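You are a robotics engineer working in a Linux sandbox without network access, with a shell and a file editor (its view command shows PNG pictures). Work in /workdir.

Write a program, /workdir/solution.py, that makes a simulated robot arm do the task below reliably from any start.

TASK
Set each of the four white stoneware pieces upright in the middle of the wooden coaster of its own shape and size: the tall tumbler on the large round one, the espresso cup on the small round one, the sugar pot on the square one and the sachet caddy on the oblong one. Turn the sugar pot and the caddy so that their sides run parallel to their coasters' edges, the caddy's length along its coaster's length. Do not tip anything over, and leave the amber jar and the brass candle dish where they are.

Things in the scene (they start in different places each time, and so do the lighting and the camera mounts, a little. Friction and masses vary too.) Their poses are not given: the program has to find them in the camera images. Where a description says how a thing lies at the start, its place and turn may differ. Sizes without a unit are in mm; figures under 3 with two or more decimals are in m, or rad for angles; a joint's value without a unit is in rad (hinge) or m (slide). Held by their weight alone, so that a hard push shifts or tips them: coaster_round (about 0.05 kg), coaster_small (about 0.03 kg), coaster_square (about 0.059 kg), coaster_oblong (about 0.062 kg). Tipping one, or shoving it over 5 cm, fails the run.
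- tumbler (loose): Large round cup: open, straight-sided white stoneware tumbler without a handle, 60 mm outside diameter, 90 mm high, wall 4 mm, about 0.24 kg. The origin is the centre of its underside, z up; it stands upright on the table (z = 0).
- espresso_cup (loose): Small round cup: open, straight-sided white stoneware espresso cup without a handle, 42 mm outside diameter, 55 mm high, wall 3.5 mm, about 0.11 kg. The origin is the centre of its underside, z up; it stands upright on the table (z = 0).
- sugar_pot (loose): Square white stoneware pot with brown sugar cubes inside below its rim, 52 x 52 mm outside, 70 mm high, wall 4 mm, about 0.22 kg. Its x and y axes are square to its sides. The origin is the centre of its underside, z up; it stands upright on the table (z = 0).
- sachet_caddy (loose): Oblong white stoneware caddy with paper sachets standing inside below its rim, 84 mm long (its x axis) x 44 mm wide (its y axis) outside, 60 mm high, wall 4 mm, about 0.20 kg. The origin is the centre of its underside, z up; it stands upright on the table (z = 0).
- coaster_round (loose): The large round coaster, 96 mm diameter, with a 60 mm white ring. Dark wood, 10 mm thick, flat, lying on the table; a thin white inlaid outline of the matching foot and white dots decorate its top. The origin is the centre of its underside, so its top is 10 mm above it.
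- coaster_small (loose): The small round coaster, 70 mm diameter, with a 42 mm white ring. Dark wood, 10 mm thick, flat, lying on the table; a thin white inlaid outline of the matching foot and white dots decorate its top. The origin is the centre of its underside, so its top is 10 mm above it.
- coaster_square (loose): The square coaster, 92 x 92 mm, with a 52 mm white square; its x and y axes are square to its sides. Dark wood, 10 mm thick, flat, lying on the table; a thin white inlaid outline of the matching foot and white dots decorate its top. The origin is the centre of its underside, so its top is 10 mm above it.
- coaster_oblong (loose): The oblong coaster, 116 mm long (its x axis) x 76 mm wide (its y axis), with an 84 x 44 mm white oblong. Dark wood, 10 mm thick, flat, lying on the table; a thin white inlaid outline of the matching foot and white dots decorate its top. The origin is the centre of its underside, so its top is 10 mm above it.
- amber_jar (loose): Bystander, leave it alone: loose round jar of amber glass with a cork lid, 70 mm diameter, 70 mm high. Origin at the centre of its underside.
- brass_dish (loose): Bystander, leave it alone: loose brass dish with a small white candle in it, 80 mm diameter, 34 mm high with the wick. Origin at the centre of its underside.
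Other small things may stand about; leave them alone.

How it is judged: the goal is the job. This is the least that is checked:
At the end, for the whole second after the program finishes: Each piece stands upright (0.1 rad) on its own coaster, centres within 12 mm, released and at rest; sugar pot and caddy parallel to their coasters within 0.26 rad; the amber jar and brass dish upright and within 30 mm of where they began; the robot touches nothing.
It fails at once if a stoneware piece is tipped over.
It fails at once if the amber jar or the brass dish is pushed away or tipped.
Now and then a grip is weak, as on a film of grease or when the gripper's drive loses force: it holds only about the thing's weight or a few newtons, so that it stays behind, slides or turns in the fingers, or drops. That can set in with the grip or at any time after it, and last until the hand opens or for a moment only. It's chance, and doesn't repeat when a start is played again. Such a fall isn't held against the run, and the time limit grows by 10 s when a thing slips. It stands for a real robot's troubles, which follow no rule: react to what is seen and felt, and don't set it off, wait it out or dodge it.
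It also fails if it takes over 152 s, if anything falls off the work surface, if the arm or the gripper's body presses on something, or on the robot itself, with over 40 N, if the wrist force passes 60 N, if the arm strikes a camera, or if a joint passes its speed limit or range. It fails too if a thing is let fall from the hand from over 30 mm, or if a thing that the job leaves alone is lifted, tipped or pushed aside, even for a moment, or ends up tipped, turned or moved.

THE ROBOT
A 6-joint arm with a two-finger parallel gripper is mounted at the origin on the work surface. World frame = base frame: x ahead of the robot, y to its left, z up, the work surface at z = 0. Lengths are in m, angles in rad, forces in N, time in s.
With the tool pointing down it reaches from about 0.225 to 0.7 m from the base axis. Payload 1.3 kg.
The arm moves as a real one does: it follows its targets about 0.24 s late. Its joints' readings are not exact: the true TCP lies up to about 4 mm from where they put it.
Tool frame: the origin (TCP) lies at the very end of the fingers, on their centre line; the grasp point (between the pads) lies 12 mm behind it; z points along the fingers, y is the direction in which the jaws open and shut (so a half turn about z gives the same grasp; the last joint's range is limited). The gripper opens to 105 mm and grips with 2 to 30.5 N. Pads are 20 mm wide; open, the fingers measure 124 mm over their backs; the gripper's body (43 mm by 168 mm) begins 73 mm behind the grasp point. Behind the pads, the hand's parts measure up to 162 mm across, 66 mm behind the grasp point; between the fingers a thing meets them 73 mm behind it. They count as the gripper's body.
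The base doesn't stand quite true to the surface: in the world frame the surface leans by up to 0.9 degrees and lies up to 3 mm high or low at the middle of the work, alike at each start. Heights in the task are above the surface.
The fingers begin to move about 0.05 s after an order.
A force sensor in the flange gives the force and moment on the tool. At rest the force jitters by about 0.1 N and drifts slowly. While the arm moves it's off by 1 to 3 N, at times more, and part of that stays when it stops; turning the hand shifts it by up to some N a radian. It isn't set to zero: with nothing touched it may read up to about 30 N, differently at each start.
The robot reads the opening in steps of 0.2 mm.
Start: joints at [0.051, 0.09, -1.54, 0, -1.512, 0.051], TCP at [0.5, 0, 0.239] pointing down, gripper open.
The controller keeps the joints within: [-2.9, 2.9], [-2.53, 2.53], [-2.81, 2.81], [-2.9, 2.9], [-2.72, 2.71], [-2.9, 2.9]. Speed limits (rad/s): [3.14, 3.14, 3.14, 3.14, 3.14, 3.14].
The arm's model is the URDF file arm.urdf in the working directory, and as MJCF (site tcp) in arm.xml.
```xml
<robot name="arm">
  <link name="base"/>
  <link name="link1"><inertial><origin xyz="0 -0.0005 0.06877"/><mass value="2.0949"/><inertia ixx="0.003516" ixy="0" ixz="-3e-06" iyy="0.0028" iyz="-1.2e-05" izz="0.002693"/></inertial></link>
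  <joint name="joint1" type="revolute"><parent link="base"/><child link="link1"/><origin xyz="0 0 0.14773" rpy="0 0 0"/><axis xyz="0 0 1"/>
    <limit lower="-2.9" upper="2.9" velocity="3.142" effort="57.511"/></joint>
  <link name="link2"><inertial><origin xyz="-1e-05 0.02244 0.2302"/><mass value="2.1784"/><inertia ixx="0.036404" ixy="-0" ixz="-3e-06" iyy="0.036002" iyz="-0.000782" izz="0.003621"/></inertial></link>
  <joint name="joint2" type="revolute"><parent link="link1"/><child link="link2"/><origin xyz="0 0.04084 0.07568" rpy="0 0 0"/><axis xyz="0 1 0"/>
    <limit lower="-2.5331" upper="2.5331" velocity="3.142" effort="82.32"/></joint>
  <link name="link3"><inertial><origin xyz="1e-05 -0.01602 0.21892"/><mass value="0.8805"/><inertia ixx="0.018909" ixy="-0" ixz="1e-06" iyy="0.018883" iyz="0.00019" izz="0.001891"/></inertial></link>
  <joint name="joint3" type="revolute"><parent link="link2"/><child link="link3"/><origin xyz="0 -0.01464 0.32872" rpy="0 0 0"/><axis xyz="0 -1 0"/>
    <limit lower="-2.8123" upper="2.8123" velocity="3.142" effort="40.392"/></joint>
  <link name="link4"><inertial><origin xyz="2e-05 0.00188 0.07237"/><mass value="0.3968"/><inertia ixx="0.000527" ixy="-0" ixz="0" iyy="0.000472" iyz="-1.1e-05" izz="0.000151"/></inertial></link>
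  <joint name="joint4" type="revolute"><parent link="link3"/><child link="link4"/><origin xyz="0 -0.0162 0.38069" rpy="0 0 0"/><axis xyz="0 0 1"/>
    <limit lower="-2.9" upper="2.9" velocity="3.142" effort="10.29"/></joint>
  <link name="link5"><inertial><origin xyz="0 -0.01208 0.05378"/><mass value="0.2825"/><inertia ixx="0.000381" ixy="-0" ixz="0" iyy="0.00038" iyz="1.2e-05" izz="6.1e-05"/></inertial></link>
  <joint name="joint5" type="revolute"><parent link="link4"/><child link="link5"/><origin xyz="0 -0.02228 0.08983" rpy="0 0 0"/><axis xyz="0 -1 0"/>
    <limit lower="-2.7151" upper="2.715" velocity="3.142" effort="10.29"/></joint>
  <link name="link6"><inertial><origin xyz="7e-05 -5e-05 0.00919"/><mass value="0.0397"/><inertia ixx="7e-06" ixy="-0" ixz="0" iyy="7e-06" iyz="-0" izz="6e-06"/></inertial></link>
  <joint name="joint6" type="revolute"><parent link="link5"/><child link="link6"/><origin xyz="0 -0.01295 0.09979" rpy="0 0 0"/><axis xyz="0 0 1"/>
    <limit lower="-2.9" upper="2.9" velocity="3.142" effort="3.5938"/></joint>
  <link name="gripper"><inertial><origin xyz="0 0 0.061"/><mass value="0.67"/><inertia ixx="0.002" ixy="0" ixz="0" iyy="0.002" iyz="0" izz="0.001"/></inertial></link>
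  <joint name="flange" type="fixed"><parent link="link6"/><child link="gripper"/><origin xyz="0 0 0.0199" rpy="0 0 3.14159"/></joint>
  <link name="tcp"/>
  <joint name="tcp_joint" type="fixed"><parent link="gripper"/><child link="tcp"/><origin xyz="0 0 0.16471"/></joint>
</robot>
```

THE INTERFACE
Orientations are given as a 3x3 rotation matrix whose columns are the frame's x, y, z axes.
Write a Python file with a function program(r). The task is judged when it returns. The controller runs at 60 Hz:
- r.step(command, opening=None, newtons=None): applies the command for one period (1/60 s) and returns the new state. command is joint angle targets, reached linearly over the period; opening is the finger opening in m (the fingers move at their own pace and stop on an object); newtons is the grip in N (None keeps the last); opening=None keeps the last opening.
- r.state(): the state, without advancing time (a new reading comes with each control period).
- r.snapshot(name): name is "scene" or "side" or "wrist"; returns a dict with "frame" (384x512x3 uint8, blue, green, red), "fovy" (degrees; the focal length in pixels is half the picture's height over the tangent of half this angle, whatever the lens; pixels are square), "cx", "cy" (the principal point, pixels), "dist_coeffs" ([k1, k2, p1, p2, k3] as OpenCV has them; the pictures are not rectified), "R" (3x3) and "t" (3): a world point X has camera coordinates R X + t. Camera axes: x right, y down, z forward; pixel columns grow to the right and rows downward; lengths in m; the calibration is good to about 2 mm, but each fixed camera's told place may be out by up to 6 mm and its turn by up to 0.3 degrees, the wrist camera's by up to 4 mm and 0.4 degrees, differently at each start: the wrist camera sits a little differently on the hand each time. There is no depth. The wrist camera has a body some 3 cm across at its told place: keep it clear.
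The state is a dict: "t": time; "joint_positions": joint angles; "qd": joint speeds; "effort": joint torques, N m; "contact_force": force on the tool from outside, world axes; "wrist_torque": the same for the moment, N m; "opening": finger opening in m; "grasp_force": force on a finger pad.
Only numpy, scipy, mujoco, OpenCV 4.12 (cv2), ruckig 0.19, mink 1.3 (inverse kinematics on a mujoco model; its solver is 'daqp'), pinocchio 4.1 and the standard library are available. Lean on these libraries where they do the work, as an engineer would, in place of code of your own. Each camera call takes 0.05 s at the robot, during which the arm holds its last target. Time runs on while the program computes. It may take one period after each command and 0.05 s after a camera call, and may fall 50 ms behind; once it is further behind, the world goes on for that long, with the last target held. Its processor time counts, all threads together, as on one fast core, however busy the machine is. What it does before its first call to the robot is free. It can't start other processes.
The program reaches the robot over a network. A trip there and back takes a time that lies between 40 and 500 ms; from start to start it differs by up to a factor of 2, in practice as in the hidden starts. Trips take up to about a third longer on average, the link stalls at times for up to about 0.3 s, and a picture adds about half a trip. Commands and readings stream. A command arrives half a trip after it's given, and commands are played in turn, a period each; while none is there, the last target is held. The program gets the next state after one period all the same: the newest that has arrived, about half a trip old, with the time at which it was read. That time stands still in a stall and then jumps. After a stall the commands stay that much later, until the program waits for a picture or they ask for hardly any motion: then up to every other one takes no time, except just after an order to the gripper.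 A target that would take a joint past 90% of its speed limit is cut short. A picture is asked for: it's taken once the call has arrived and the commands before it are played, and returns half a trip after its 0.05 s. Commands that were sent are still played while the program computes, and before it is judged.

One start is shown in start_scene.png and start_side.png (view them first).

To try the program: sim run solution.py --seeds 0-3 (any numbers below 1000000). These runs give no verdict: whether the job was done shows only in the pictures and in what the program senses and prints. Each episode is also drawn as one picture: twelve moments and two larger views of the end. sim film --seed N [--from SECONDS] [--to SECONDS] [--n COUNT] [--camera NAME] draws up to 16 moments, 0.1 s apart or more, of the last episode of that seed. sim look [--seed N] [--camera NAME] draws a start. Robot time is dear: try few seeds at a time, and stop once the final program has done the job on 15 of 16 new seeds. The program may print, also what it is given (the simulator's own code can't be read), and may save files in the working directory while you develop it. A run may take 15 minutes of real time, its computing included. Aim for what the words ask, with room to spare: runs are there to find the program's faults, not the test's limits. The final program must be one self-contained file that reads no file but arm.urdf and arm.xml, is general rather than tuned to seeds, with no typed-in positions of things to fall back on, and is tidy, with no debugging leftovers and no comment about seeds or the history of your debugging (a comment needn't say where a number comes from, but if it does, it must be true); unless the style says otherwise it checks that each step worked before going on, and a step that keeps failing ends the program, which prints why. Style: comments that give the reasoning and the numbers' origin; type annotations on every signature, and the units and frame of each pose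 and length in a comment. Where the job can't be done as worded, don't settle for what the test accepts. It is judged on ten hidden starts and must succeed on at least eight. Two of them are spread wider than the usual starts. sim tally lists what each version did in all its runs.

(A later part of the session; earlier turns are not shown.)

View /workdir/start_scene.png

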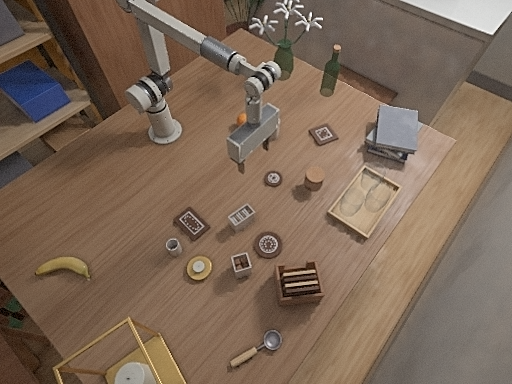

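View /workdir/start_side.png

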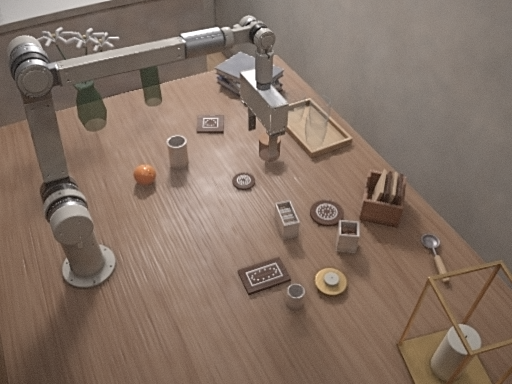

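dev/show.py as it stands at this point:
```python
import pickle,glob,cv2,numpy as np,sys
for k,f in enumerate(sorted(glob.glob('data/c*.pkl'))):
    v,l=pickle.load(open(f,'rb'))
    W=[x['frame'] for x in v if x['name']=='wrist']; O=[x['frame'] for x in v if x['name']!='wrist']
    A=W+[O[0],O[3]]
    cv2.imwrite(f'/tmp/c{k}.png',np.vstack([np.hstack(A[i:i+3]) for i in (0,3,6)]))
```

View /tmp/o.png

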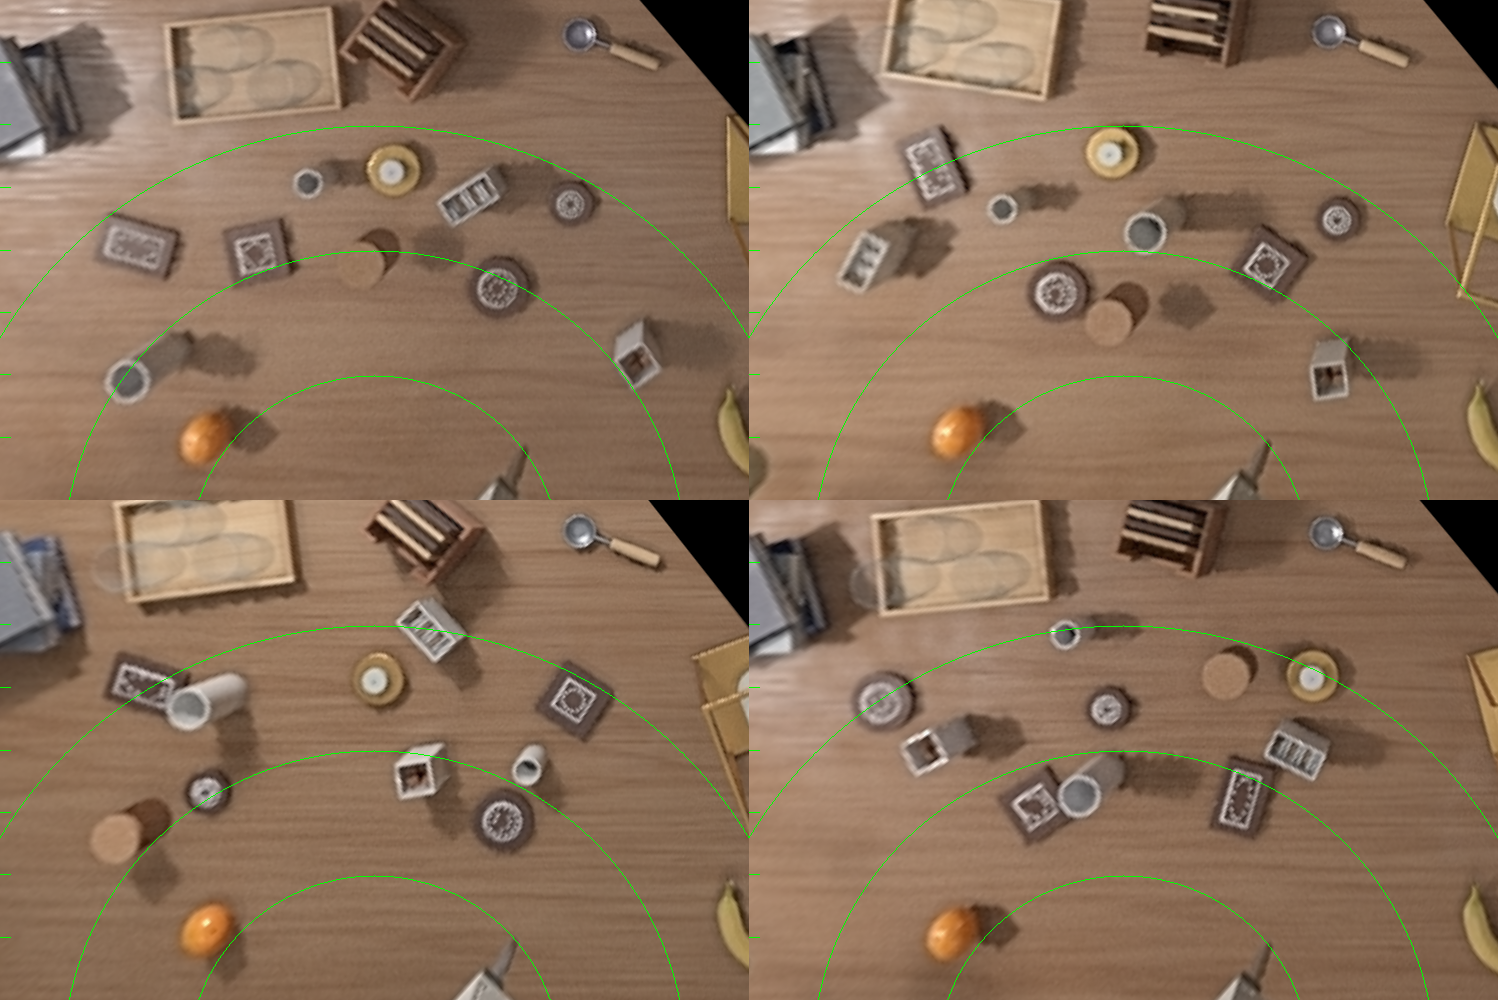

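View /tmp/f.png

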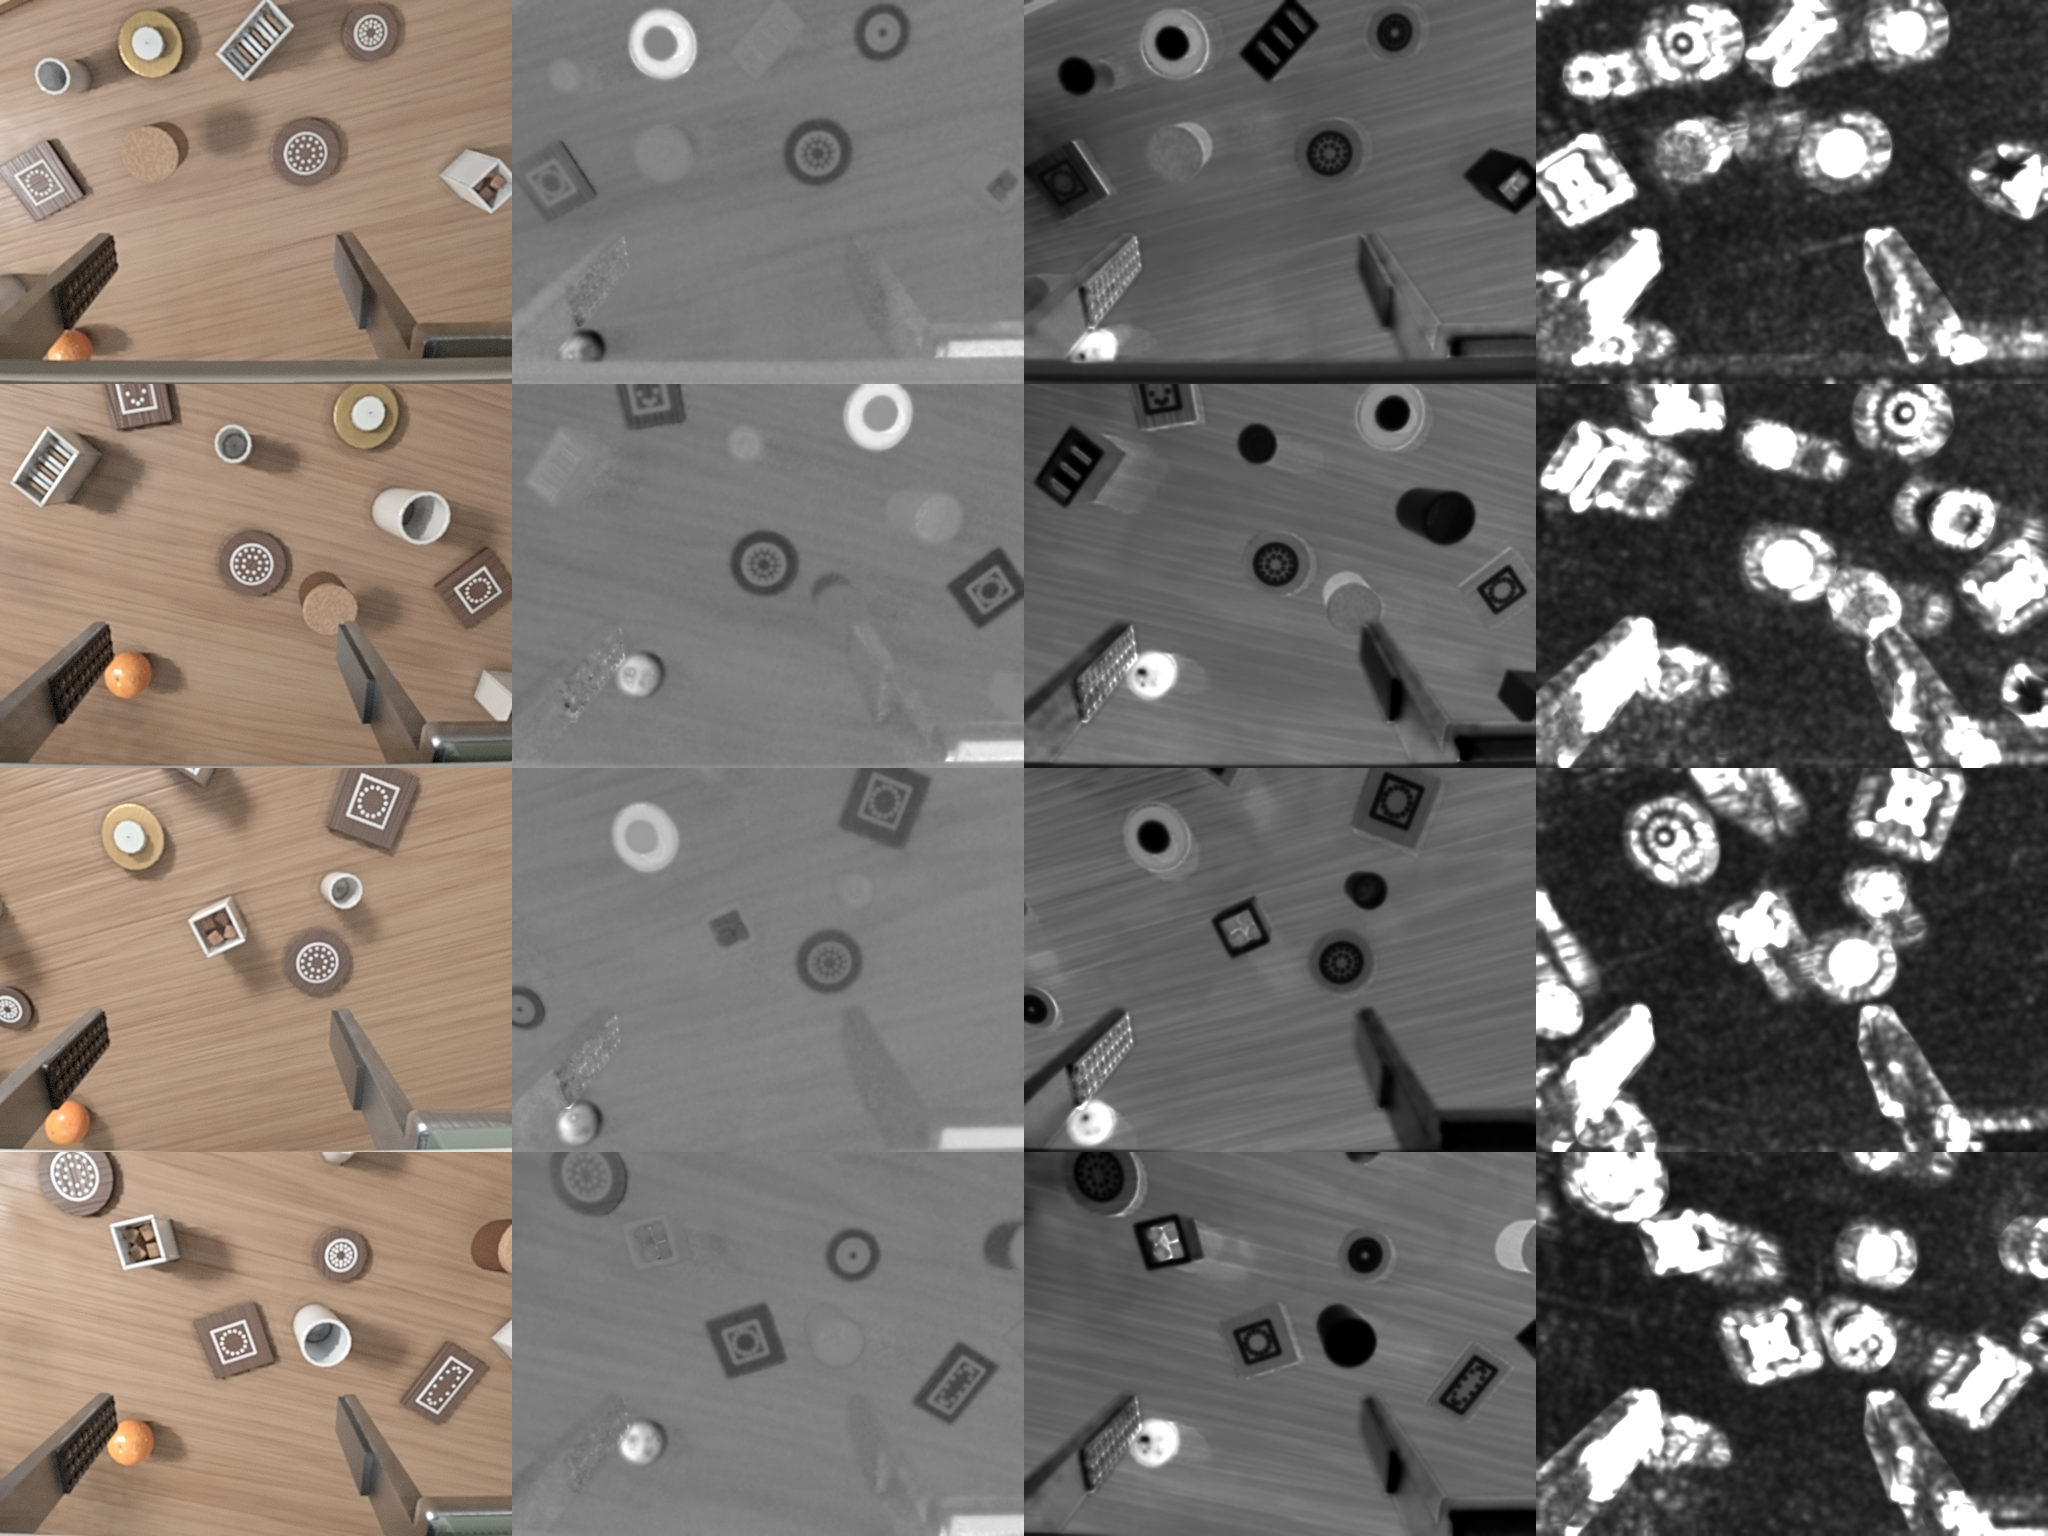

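```bash
cd /workdir; cat > dev/collect2.py <<'E'
import numpy as np, mujoco, mink, pickle, time, os, glob
from ruckig import Ruckig, InputParameter, Trajectory
from scipy.spatial.transform import Rotation as Rot
m=mujoco.MjModel.from_xml_path('arm.xml'); d=mujoco.MjData(m)
cfg=mink.Configuration(m); task=mink.FrameTask('tcp','site',1.,0.3)
def down(y): c,s=np.cos(y),np.sin(y); return np.array([[c,s,0],[s,-c,0],[0,0,-1.]])
def ik(p,yaw,q,tilt=0):
    q=q.copy(); q[0]=np.arctan2(p[1],p[0]); q[5]=q[0]-yaw
    cfg.update(q); task.set_target(mink.SE3.from_rotation_and_translation(mink.SO3.from_matrix(down(yaw)@Rot.from_rotvec([0,tilt,0]).as_matrix()),np.array(p)))
    for i in range(30):
        cfg.integrate_inplace(mink.solve_ik(cfg,[task],1.,'daqp',1e-6),1.)
        if np.abs(task.compute_error(cfg)).max()<1e-5: break
    return cfg.q.copy()
def program(r):
    log=[]; views=[]
    q=r.state()['joint_positions'].copy()
    def step(c,**k):
        s=r.step(c,**k); log.append((c.copy(),s)); return s
    def go(q1):
        nonlocal q
        i=InputParameter(6); i.current_position=list(q); i.target_position=list(q1); i.max_velocity=[1.2]*5+[2.]; i.max_acceleration=[3.]*5+[5.]; i.max_jerk=[15.]*6
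        T=Trajectory(6); Ruckig(6).calculate(i,T)
        for t in np.arange(1/60,T.duration+1/60,1/60): step(np.array(T.at_time(min(t,T.duration))[0]))
        q=q1
        for _ in range(27): step(q)
    def snap(n):
        c=r.snapshot(n); s=step(q); c['name']=n; c['state']=s; c['q']=q.copy(); views.append(c)
    snap('wrist')
    for b in [-0.8,-0.4,0,0.4,0.8]:
        go(ik([0.52*np.cos(b),0.52*np.sin(b),0.35],b,q,0.24)); snap('wrist')
        if abs(b)>.5: snap('scene'); snap('side')
    for yaw in (1.5,-1.5):
        go(ik([0.55,0.,0.25],yaw,q)); snap('wrist')
    pickle.dump((views,log),open(f'data/d{int(time.time()*1000)%10000000}.pkl','wb'))
E
time sim run dev/collect2.py --seeds 5-8; ls data;  cat > dev/show.py <<'E'
import pickle,glob,cv2,numpy as np,sys
for k,f in enumerate(sorted(glob.glob('data/d*.pkl'))):
    v,l=pickle.load(open(f,'rb'))
    W=[x['frame'] for x in v if x['name']=='wrist']; O=[x['frame'] for x in v if x['name']!='wrist']
    A=W+[O[3]]
    cv2.imwrite(f'/tmp/d{k}.png',np.vstack([np.hstack(A[i:i+3]) for i in (0,3,6)]))
E
python dev/show.py
```

View /tmp/d0.png

View /tmp/d2.png

```text
seed 5: ran (18.87 s)
  peaks (forces smoothed over 0.04 s; joint_speed as a share of its limit): {'wrist_N': 0.91, 'joint_speed': 0.63}
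seed 6: ran (17.19 s)
  peaks (forces smoothed over 0.04 s; joint_speed as a share of its limit): {'wrist_N': 1.36, 'joint_speed': 0.64}
seed 7: ran (17.4 s)
  peaks (forces smoothed over 0.04 s; joint_speed as a share of its limit): {'wrist_N': 1.3, 'joint_speed': 0.64}
seed 8: ran (18.27 s)
  peaks (forces smoothed over 0.04 s; joint_speed as a share of its limit): {'wrist_N': 0.9, 'joint_speed': 0.64}
seed 5 drawn, picture: /workdir/pics/film_9_5.png
seed 6 drawn, picture: /workdir/pics/film_9_6.png
seed 7 drawn, picture: /workdir/pics/film_9_7.png
seed 8 drawn, picture: /workdir/pics/film_9_8.png
4 run
c0_45822.pkl
c1_46444.pkl
c2_48531.pkl
c3_55812.pkl
d5917424.pkl
d5920035.pkl
d5920215.pkl
d5921177.pkl

real	1m6.830s
user	0m0.085s
sys	0m0.016s
```

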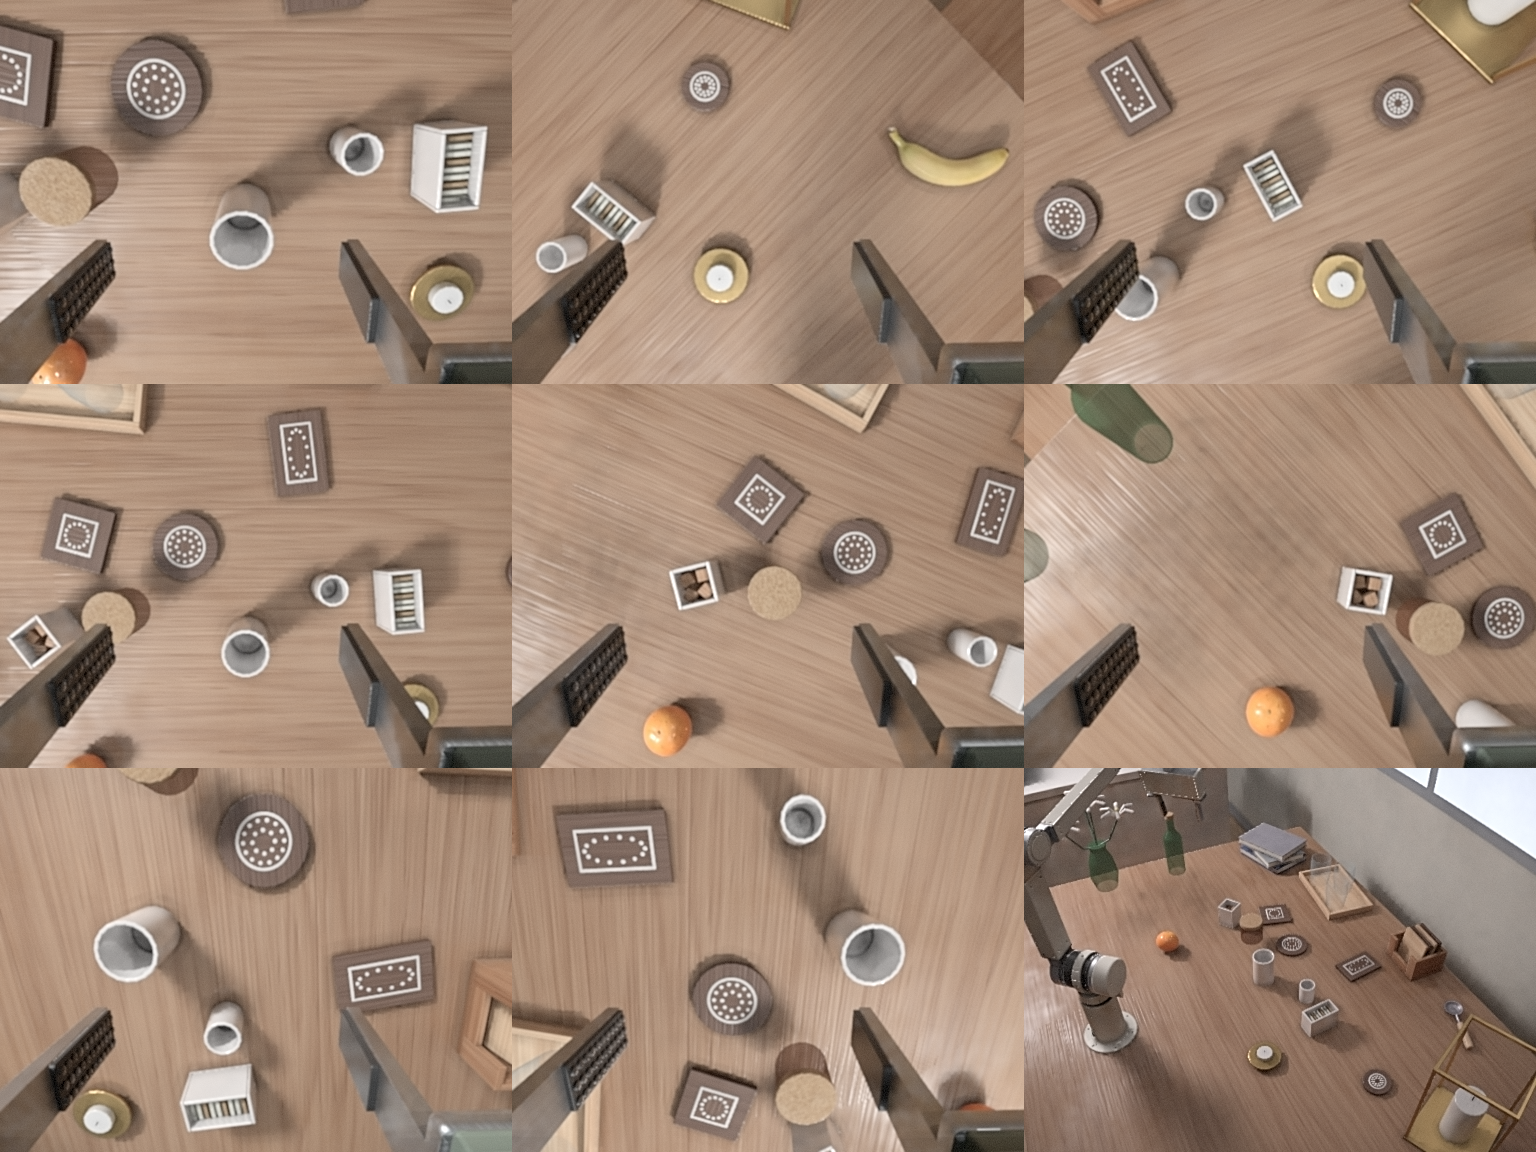

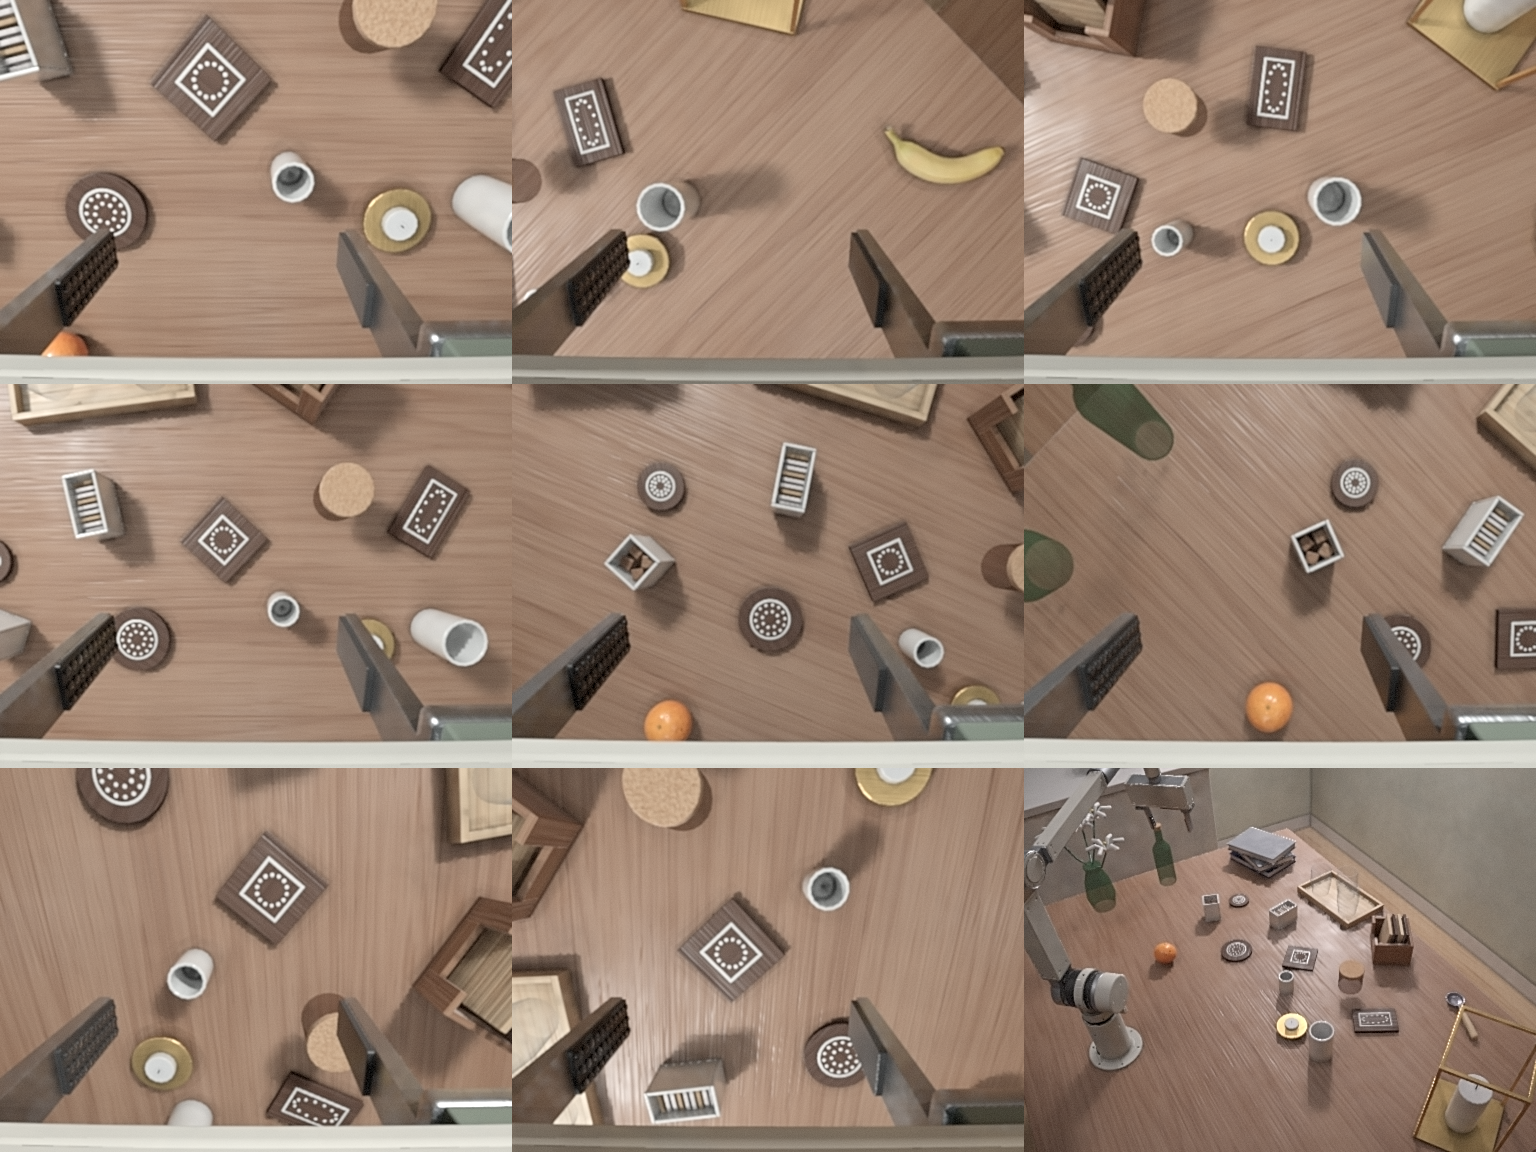

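```bash
cd /workdir; cat > dev/p1.py <<'E'
from __future__ import annotations

from dataclasses import dataclass
from functools import cached_property
from typing import Any, Callable, Sequence

import cv2
import mink
import mujoco
import numpy as np
from ruckig import InputParameter, Ruckig, Trajectory
from scipy import ndimage, optimize, sparse
from scipy.spatial.transform import Rotation

Array = np.ndarray
Pose = np.ndarray
DOWN = np.diag([1.0, -1.0, -1.0, 1.0])

def matrix(pose: Pose) -> Array:
    c, s = np.cos(pose[5]), np.sin(pose[5])
    result = np.eye(4)
    result[:3, :3] = cv2.Rodrigues(np.array([pose[3], pose[4], 0.0]))[0] @ [[c, -s, 0], [s, c, 0], [0, 0, 1]]
    result[:3, 3] = pose[:3]
    return result

def apply(transform: Array, points: Array) -> Array:
    return points @ transform[:3, :3].T + transform[:3, 3]

@dataclass(frozen=True)
class Outline:
    length: float
    width: float | None = None
    @property
    def half(self): return np.array([self.length, self.width or self.length]) / 2
    @property
    def radius(self): return self.length / 2 if self.width is None else float(np.hypot(*self.half))
    @property
    def period(self): return 0.0 if self.width is None else np.pi / 2 if self.width == self.length else np.pi
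    def distance(self, xy):
        if self.width is None:
            return np.linalg.norm(xy, axis=-1) - self.radius
        beyond = np.abs(xy) - self.half
        return np.linalg.norm(np.maximum(beyond, 0), axis=-1) + np.minimum(beyond.max(axis=-1), 0)
    def samples(self, z, inset=0.0, extent=0.85):
        if self.width is None:
            a = np.arange(64) * np.pi / 32
            normals = np.c_[np.cos(a), np.sin(a)]
            points = normals * (self.radius - inset)
        else:
            normals = np.repeat([[1.0, 0], [0, 1], [-1, 0], [0, -1]], 16, axis=0)
            along = np.tile(np.linspace(-extent, extent, 16), 4)[:, None] * normals[:, ::-1]
            points = (normals + along) * (self.half - inset)
        return np.c_[points, np.full(64, z)], np.c_[normals, np.zeros(64)]

@dataclass(frozen=True)
class Thing:
    name: str
    body: Outline
    height: float
    band: Outline | None = None
    band_width: float = 0.0

def piece(name, outline, height, wall):
    return Thing(name, outline, height, Outline(outline.length - wall, outline.width and outline.width - wall), wall)

ESPRESSO = piece("espresso cup", Outline(0.042), 0.055, 0.0035)
CADDY = piece("sachet caddy", Outline(0.084, 0.044), 0.060, 0.004)
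POT = piece("sugar pot", Outline(0.052, 0.052), 0.070, 0.004)
TUMBLER = piece("tumbler", Outline(0.060), 0.090, 0.004)
COASTER_OF = {
    ESPRESSO: Thing("small coaster", Outline(0.070), 0.010, Outline(0.039), 0.003),
    CADDY: Thing("oblong coaster", Outline(0.116, 0.076), 0.010, Outline(0.081, 0.041), 0.003),
    POT: Thing("square coaster", Outline(0.092, 0.092), 0.010, Outline(0.049, 0.049), 0.003),
    TUMBLER: Thing("round coaster", Outline(0.096), 0.010, Outline(0.057), 0.003),
}
JAR = Thing("amber jar", Outline(0.070), 0.070)
DISH = Thing("brass dish", Outline(0.080), 0.034)
MARKED = [*COASTER_OF, *COASTER_OF.values()]

CELL = 0.002
GRID_X, GRID_Y = np.arange(0.1, 0.86, CELL), np.arange(-0.6, 0.6, CELL)

def box(x, y, z):
    return np.array([[a, b, c] for a in x for b in y for c in z])

class View:
    def __init__(self, shot, mount, opening):
        rows, cols = shot["frame"].shape[:2]
        focal = rows / 2 / np.tan(np.radians(shot["fovy"]) / 2)
        self.K = np.array([[focal, 0, shot["cx"]], [0, focal, shot["cy"]], [0, 0, 1]])
        maps = cv2.initUndistortRectifyMap(self.K, np.asarray(shot["dist_coeffs"]), None, self.K, (cols, rows), cv2.CV_32FC1)
        self.image = cv2.remap(shot["frame"], *maps, cv2.INTER_CUBIC, borderMode=cv2.BORDER_REPLICATE).astype(np.float32)
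        self.told = np.eye(4); self.told[:3,:3]=shot["R"]; self.told[:3,3]=shot["t"]
        self.extrinsic = self.told
        self.blue = np.ascontiguousarray(self.image[..., 0])
        b, g, r = cv2.split(np.log(cv2.GaussianBlur(self.image, (0, 0), 0.8) + 1))
        self.warmth, self.yellowness = r - b, 2 * g - r - b
        self.clear = np.zeros((rows, cols), np.float32)
        self.clear[3:-3, 3:-3] = 1
        m = 0.004
        parts = [box((-0.011-m, 0.011+m), (s * (opening / 2 - m), s * (opening / 2 + 0.010 + m)), (-0.08, m)) for s in (1, -1)]
        parts += [box((-0.016-m, 0.016+m), (s * (opening / 2 - m), s * 0.09), (-0.09, -0.078+m)) for s in (1, -1)]
        parts += [box((-0.022, 0.022+m), (-0.09, 0.09), (-0.10, -0.085+m))]
        for part in parts:
            cv2.fillConvexPoly(self.clear, cv2.convexHull(self.project(part, mount).astype(np.int32)), 0)
    def project(self, points, extrinsic=None):
        p = apply(self.extrinsic if extrinsic is None else extrinsic, points) @ self.K.T
        return p[..., :2] / np.maximum(p[..., 2:], 1e-3)
    def sample(self, channel, pixels):
        return cv2.remap(channel, np.atleast_3d(pixels.astype(np.float32)).reshape(len(pixels),-1,2), None, cv2.INTER_LINEAR).reshape(pixels.shape[:-1])
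    def rectify(self, channel, plane):
        cells = np.array([[0, CELL, GRID_X[0]], [CELL, 0, GRID_Y[0]], [0, 0, 0], [0, 0, 1]])
        H = self.K @ (self.extrinsic @ plane @ cells)[:3]
        return cv2.warpPerspective(channel, H, (len(GRID_Y), len(GRID_X)), flags=cv2.INTER_LINEAR | cv2.WARP_INVERSE_MAP)

@dataclass
class Marks:
    view: View
    points: Array
    pixels: Array
    normals: Array
    weights: Array
    seen: float
    def errors(self, transform, extrinsic=None):
        return ((self.view.project(apply(transform, self.points), extrinsic) - self.pixels) * self.normals).sum(axis=1)

def trace(view, thing, pose, reach):
    points, normals = thing.band.samples(thing.height)
    T = matrix(pose)
    step = 0.00025
    edge, span = round(thing.band_width / 2 / step), round(reach / step)
    grad = 4
    n = span + edge + grad
    offsets = np.arange(-n, n + 1) * step
    rays = view.project(apply(T, points[:, None] + normals[:, None] * offsets[:, None]))
    profile = view.sample(view.blue, rays)
    slope = profile[:, 2 * grad:] - profile[:, :-2 * grad]
    rise, fall = slope[:, :-2 * edge], -slope[:, 2 * edge:]
    squash = lambda v: v / (np.abs(v) + 40)
    response = squash(rise) + squash(fall)
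    best = response.argmax(axis=1)
    rows = np.arange(len(points))
    pixels = rays[rows, best + edge + grad]
    along = view.project(apply(T, points + np.cross([0, 0, 0.001], normals))) - rays[:, n]
    across = along[:, ::-1] * [1, -1] / np.linalg.norm(along, axis=1, keepdims=True)
    visible = view.sample(view.clear, pixels) > 0.99
    weights = np.clip(response[rows, best] / 0.6, 0, 1) * (best > 0) * (best < 2 * span)
    return Marks(view, points[visible], pixels[visible], across[visible], weights[visible], visible.mean())

def robust(e):
    return e / (1 + (e / 0.8) ** 2) ** 0.35

def fit(views, thing, pose, sigma, reaches=(0.007, 0.003, 0.002)):
    prior = pose
    for reach in reaches:
        marks = [trace(v, thing, pose, reach) for v in views]
        def residuals(d):
            T = matrix(prior + d * sigma)
            return np.concatenate([d] + [robust(m.errors(T)) * m.weights for m in marks])
        pose = prior + sigma * optimize.leastsq(residuals, (pose - prior) / sigma, ftol=1e-3, epsfcn=1e-8, full_output=True)[0]
    return pose, marks

def quality(marks, pose):
    if len(marks.points)==0: return 0
    return float(np.mean(marks.weights * np.exp(-0.5 * (marks.errors(matrix(pose)) / 0.7) ** 2)))

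def kernel(outline, yaw):
    n = int(outline.radius / CELL) + 5
    xy = np.stack(np.meshgrid(*[np.arange(-n, n + 1) * CELL] * 2, indexing="ij"), axis=-1)
    c, s = np.cos(yaw), np.sin(yaw)
    d = outline.distance(xy @ [[c, -s], [s, c]])
    narrow, wide = np.exp(-0.5 * (d / 0.0015) ** 2), np.exp(-0.5 * (d / 0.004) ** 2)
    return (narrow / narrow.sum() - wide / wide.sum()).astype(np.float32)

def candidates(view, thing, count=3):
    plane = matrix(np.array([0, 0, thing.height, 0, 0, 0]))
    hat = cv2.morphologyEx(view.blue, cv2.MORPH_TOPHAT, cv2.getStructuringElement(cv2.MORPH_ELLIPSE, (9, 9)))
    ridge = view.rectify(hat / (hat + 30) * view.clear, plane)
    x,y,w,h = cv2.boundingRect((ridge>0).astype(np.uint8))
    ridge = ridge[y:y+h,x:x+w]
    yaws = np.arange(0, thing.band.period or 0.1, np.pi / 24)
    maps = np.array([cv2.filter2D(ridge, -1, kernel(thing.band, a), borderType=cv2.BORDER_CONSTANT) for a in yaws])
    score = maps.max(axis=0)
    out = []
    for _ in range(count):
        i, j = np.unravel_index(score.argmax(), score.shape)
        out.append((np.array([GRID_X[i+y], GRID_Y[j+x], 0, 0, 0, yaws[maps[:, i, j].argmax()]]), score[i,j]))
        cv2.circle(score, (int(j), int(i)), 20, -1, -1)
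    return out
E
cat > dev/t1.py <<'E'
import sys,pickle,glob,time; sys.path.insert(0,'dev')
from p1 import *
np.set_printoptions(precision=4,suppress=True,linewidth=170)
M=np.eye(4); M[:3,:3]=[[0.001,-0.9588,-0.2841],[1,0.0008,0.0008],[-0.0006,-0.2841,0.9588]]; M[:3,3]=[0.0754,0.0191,-0.146]; M=np.linalg.inv(M)
for k,f in enumerate(sorted(glob.glob('data/d*.pkl'))):
    v,l=pickle.load(open(f,'rb')); V=[View(x,M,0.105) for x in v if x['name']=='wrist']
    ims=[(cv2.resize(x.image*(0.6+0.4*x.clear[...,None]),None,fx=1,fy=1)).astype(np.uint8) for x in V]
    t0=time.time(); tc=0
    for th in MARKED:
        L=[]
        for i,x in enumerate(V[1:6],1):
            t1=time.time(); C=candidates(x,th); tc+=time.time()-t1
            for p,s in C:
                p,m=fit([x],th,p,np.array([.01,.01,.004,1e-4,1e-4,.1])); q=quality(m[0],p)
                L.append((q,s,m[0].seen,i,p))
        L.sort(key=lambda a:-a[0]*a[2]); 
        good=[a for a in L if np.linalg.norm(a[4][:2]-L[0][4][:2])<0.015]; bad=[a for a in L if np.linalg.norm(a[4][:2]-L[0][4][:2])>=0.015]
        print(th.name.ljust(15),L[0][4][[0,1,2,5]],' '.join(f'{a[0]:.2f}/{a[1]:.2f}/{a[2]:.1f}' for a in good),' || ',' '.join(f'{a[0]:.2f}/{a[1]:.2f}/{a[2]:.1f}' for a in bad[:3]))
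        for x,im in zip(V,ims):
            for u in x.project(apply(matrix(L[0][4]),th.band.samples(th.height)[0]))[::2]: cv2.circle(im,tuple(int(round(c)) for c in u),0,(0,0,255))
    print(time.time()-t0,tc)
    cv2.imwrite(f'/tmp/t{k}.png',np.vstack([np.hstack((ims+[ims[0]])[i:i+3]) for i in (0,3,6)]))
E
python dev/t1.py
```

View /tmp/t1.png

```text
espresso cup    [ 0.5231 -0.4282 -0.0006 -0.0516] 0.99/0.15/1.0  ||  0.98/0.24/1.0 0.96/0.19/1.0 0.98/0.22/0.9
sachet caddy    [ 0.4977 -0.2158  0.006   0.0898] 0.97/0.20/1.0 0.96/0.16/1.0 0.95/0.13/0.7  ||  0.56/0.16/1.0 0.54/0.15/1.0 0.53/0.10/1.0
sugar pot       [0.4492 0.2793 0.0053 0.6385] 0.95/0.24/1.0 0.96/0.14/0.7 0.90/0.12/0.5  ||  0.66/0.11/1.0 0.63/0.12/1.0 0.64/0.09/0.8
tumbler         [ 0.4378 -0.0007  0.0013 -0.    ] 0.98/0.25/1.0 0.99/0.07/0.3  ||  0.55/0.06/0.6 0.35/0.05/1.0 0.33/0.06/1.0
small coaster   [ 0.5368 -0.4301  0.0033  0.    ] 0.97/0.18/1.0 0.96/0.19/1.0  ||  0.50/0.14/1.0 0.47/0.08/1.0 0.49/0.17/1.0
oblong coaster  [ 0.7118 -0.0749  0.0046  0.119 ] 0.97/0.21/1.0 0.96/0.21/1.0 0.95/0.19/1.0  ||  0.68/0.11/1.0 0.64/0.10/1.0 0.53/0.10/1.0
square coaster  [0.5952 0.249  0.004  1.2975] 0.97/0.21/1.0 0.96/0.21/1.0 0.94/0.20/1.0  ||  0.66/0.10/1.0 0.64/0.11/1.0 0.61/0.11/1.0
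round coaster   [ 0.5781  0.0903  0.0019 -0.    ] 0.98/0.18/1.0 0.97/0.18/1.0 0.96/0.18/1.0 0.95/0.17/1.0  ||  0.43/0.09/1.0 0.37/0.08/1.0 0.46/0.08/0.7
8.76909875869751 6.461721897125244
espresso cup    [ 0.5242  0.2534 -0.0029 -0.2333] 0.97/0.14/1.0 0.79/0.15/1.0 0.78/0.14/1.0  ||  0.97/0.23/1.0 0.46/0.09/1.0 0.45/0.09/1.0
sachet caddy    [ 0.3885 -0.3185  0.0028  1.7957] 0.98/0.20/1.0 0.98/0.15/0.8  ||  0.53/0.09/1.0 0.51/0.10/1.0 0.50/0.10/1.0
sugar pot       [ 0.6705 -0.1953  0.0024  1.1965] 0.98/0.17/1.0 0.98/0.22/1.0  ||  0.66/0.11/1.0 0.56/0.10/1.0 0.55/0.10/1.0
tumbler         [ 0.5573  0.051   0.0007 -0.    ] 0.98/0.24/1.0 0.98/0.19/1.0 0.98/0.25/1.0  ||  0.35/0.05/1.0 0.33/0.04/1.0 0.31/0.04/1.0
small coaster   [0.5258 0.2578 0.0043 0.    ] 0.96/0.17/1.0 0.95/0.16/1.0 0.95/0.18/1.0  ||  0.47/0.07/1.0 0.46/0.16/1.0 0.45/0.10/1.0
oblong coaster  [ 0.5337 -0.2448  0.0033  2.2488] 0.99/0.21/1.0 0.98/0.21/1.0 0.97/0.21/1.0  ||  0.70/0.11/1.0 0.53/0.10/1.0 0.65/0.12/0.8
square coaster  [ 0.4704 -0.4532  0.0011  1.1952] 0.99/0.21/1.0 0.99/0.21/1.0  ||  0.65/0.11/1.0 0.63/0.11/1.0 0.53/0.07/1.0
round coaster   [0.4578 0.4034 0.0052 0.0001] 0.96/0.18/1.0 0.96/0.18/1.0  ||  0.40/0.08/1.0 0.35/0.07/1.0 0.35/0.06/1.0
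8.618948459625244 6.263482570648193
espresso cup    [ 0.4855 -0.0519 -0.0014 -0.    ] 0.98/0.24/1.0 0.97/0.21/1.0 0.95/0.19/1.0  ||  0.82/0.16/1.0 0.80/0.16/1.0 0.46/0.10/1.0
sachet caddy    [0.6301 0.2145 0.0053 0.2103] 0.97/0.18/1.0 0.96/0.16/1.0 0.96/0.18/1.0  ||  0.51/0.09/1.0 0.51/0.14/1.0 0.50/0.14/1.0
sugar pot       [0.4456 0.367  0.0035 1.2206] 0.98/0.23/1.0 0.96/0.20/1.0  ||  0.68/0.12/1.0 0.65/0.11/1.0 0.64/0.10/1.0
tumbler         [ 0.4481 -0.284  -0.0019  0.    ] 0.98/0.24/1.0 0.96/0.18/1.0 0.97/0.20/1.0  ||  0.35/0.06/1.0 0.34/0.06/1.0 0.34/0.06/1.0
small coaster   [ 0.5547  0.3924  0.0049 -0.    ] 0.95/0.19/1.0 0.94/0.18/1.0  ||  0.60/0.13/1.0 0.55/0.16/1.0 0.53/0.18/1.0
oblong coaster  [ 0.6275 -0.2714  0.002   2.6121] 0.99/0.22/1.0 0.98/0.21/1.0 0.98/0.20/1.0  ||  0.64/0.12/1.0 0.55/0.09/1.0 0.52/0.09/1.0
square coaster  [0.585  0.0367 0.002  0.8169] 0.99/0.21/1.0 0.98/0.19/1.0 0.97/0.19/1.0 0.99/0.11/0.5  ||  0.74/0.12/1.0 0.70/0.14/1.0 0.68/0.16/1.0
round coaster   [0.4364 0.1671 0.0024 0.    ] 0.98/0.18/1.0 0.97/0.13/0.7 0.99/0.06/0.3  ||  0.43/0.08/1.0 0.43/0.10/1.0 0.41/0.06/1.0
8.581809520721436 6.261227607727051
espresso cup    [ 0.424  -0.0649 -0.001  -0.    ] 0.99/0.25/1.0 0.97/0.23/1.0  ||  0.97/0.14/0.9 0.79/0.15/1.0 0.77/0.14/1.0
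sachet caddy    [ 0.6126 -0.065   0.0038  1.1822] 0.98/0.20/1.0 0.98/0.18/1.0 0.96/0.23/1.0  ||  0.61/0.10/1.0 0.55/0.09/1.0 0.55/0.15/1.0
sugar pot       [0.5675 0.139  0.0035 0.6349] 0.97/0.24/1.0 0.97/0.21/1.0 0.96/0.18/1.0  ||  0.64/0.12/1.0 0.61/0.12/1.0 0.57/0.11/1.0
tumbler         [ 0.3163 -0.3276 -0.0008  0.    ] 0.98/0.25/1.0  ||  0.34/0.04/1.0 0.33/0.06/1.0 0.32/0.07/1.0
small coaster   [0.532  0.045  0.0039 0.0001] 0.96/0.19/1.0 0.96/0.18/1.0 0.96/0.18/0.9  ||  0.56/0.17/1.0 0.52/0.17/1.0 0.49/0.09/1.0
oblong coaster  [ 0.6542 -0.2013  0.0041  2.7358] 0.98/0.20/1.0 0.97/0.21/1.0 0.98/0.20/1.0  ||  0.70/0.11/1.0 0.66/0.14/1.0 0.55/0.10/1.0
square coaster  [0.6804 0.0447 0.0031 1.1493] 0.98/0.21/1.0 0.98/0.21/1.0 0.98/0.21/1.0  ||  0.69/0.13/1.0 0.67/0.12/1.0 0.61/0.10/1.0
round coaster   [ 0.4919 -0.1889  0.0027 -0.    ] 0.98/0.19/1.0 0.98/0.18/0.9 0.98/0.15/0.8 0.99/0.07/0.4  ||  0.46/0.10/1.0 0.44/0.09/1.0 0.36/0.08/1.0
8.501272916793823 6.199302911758423
```

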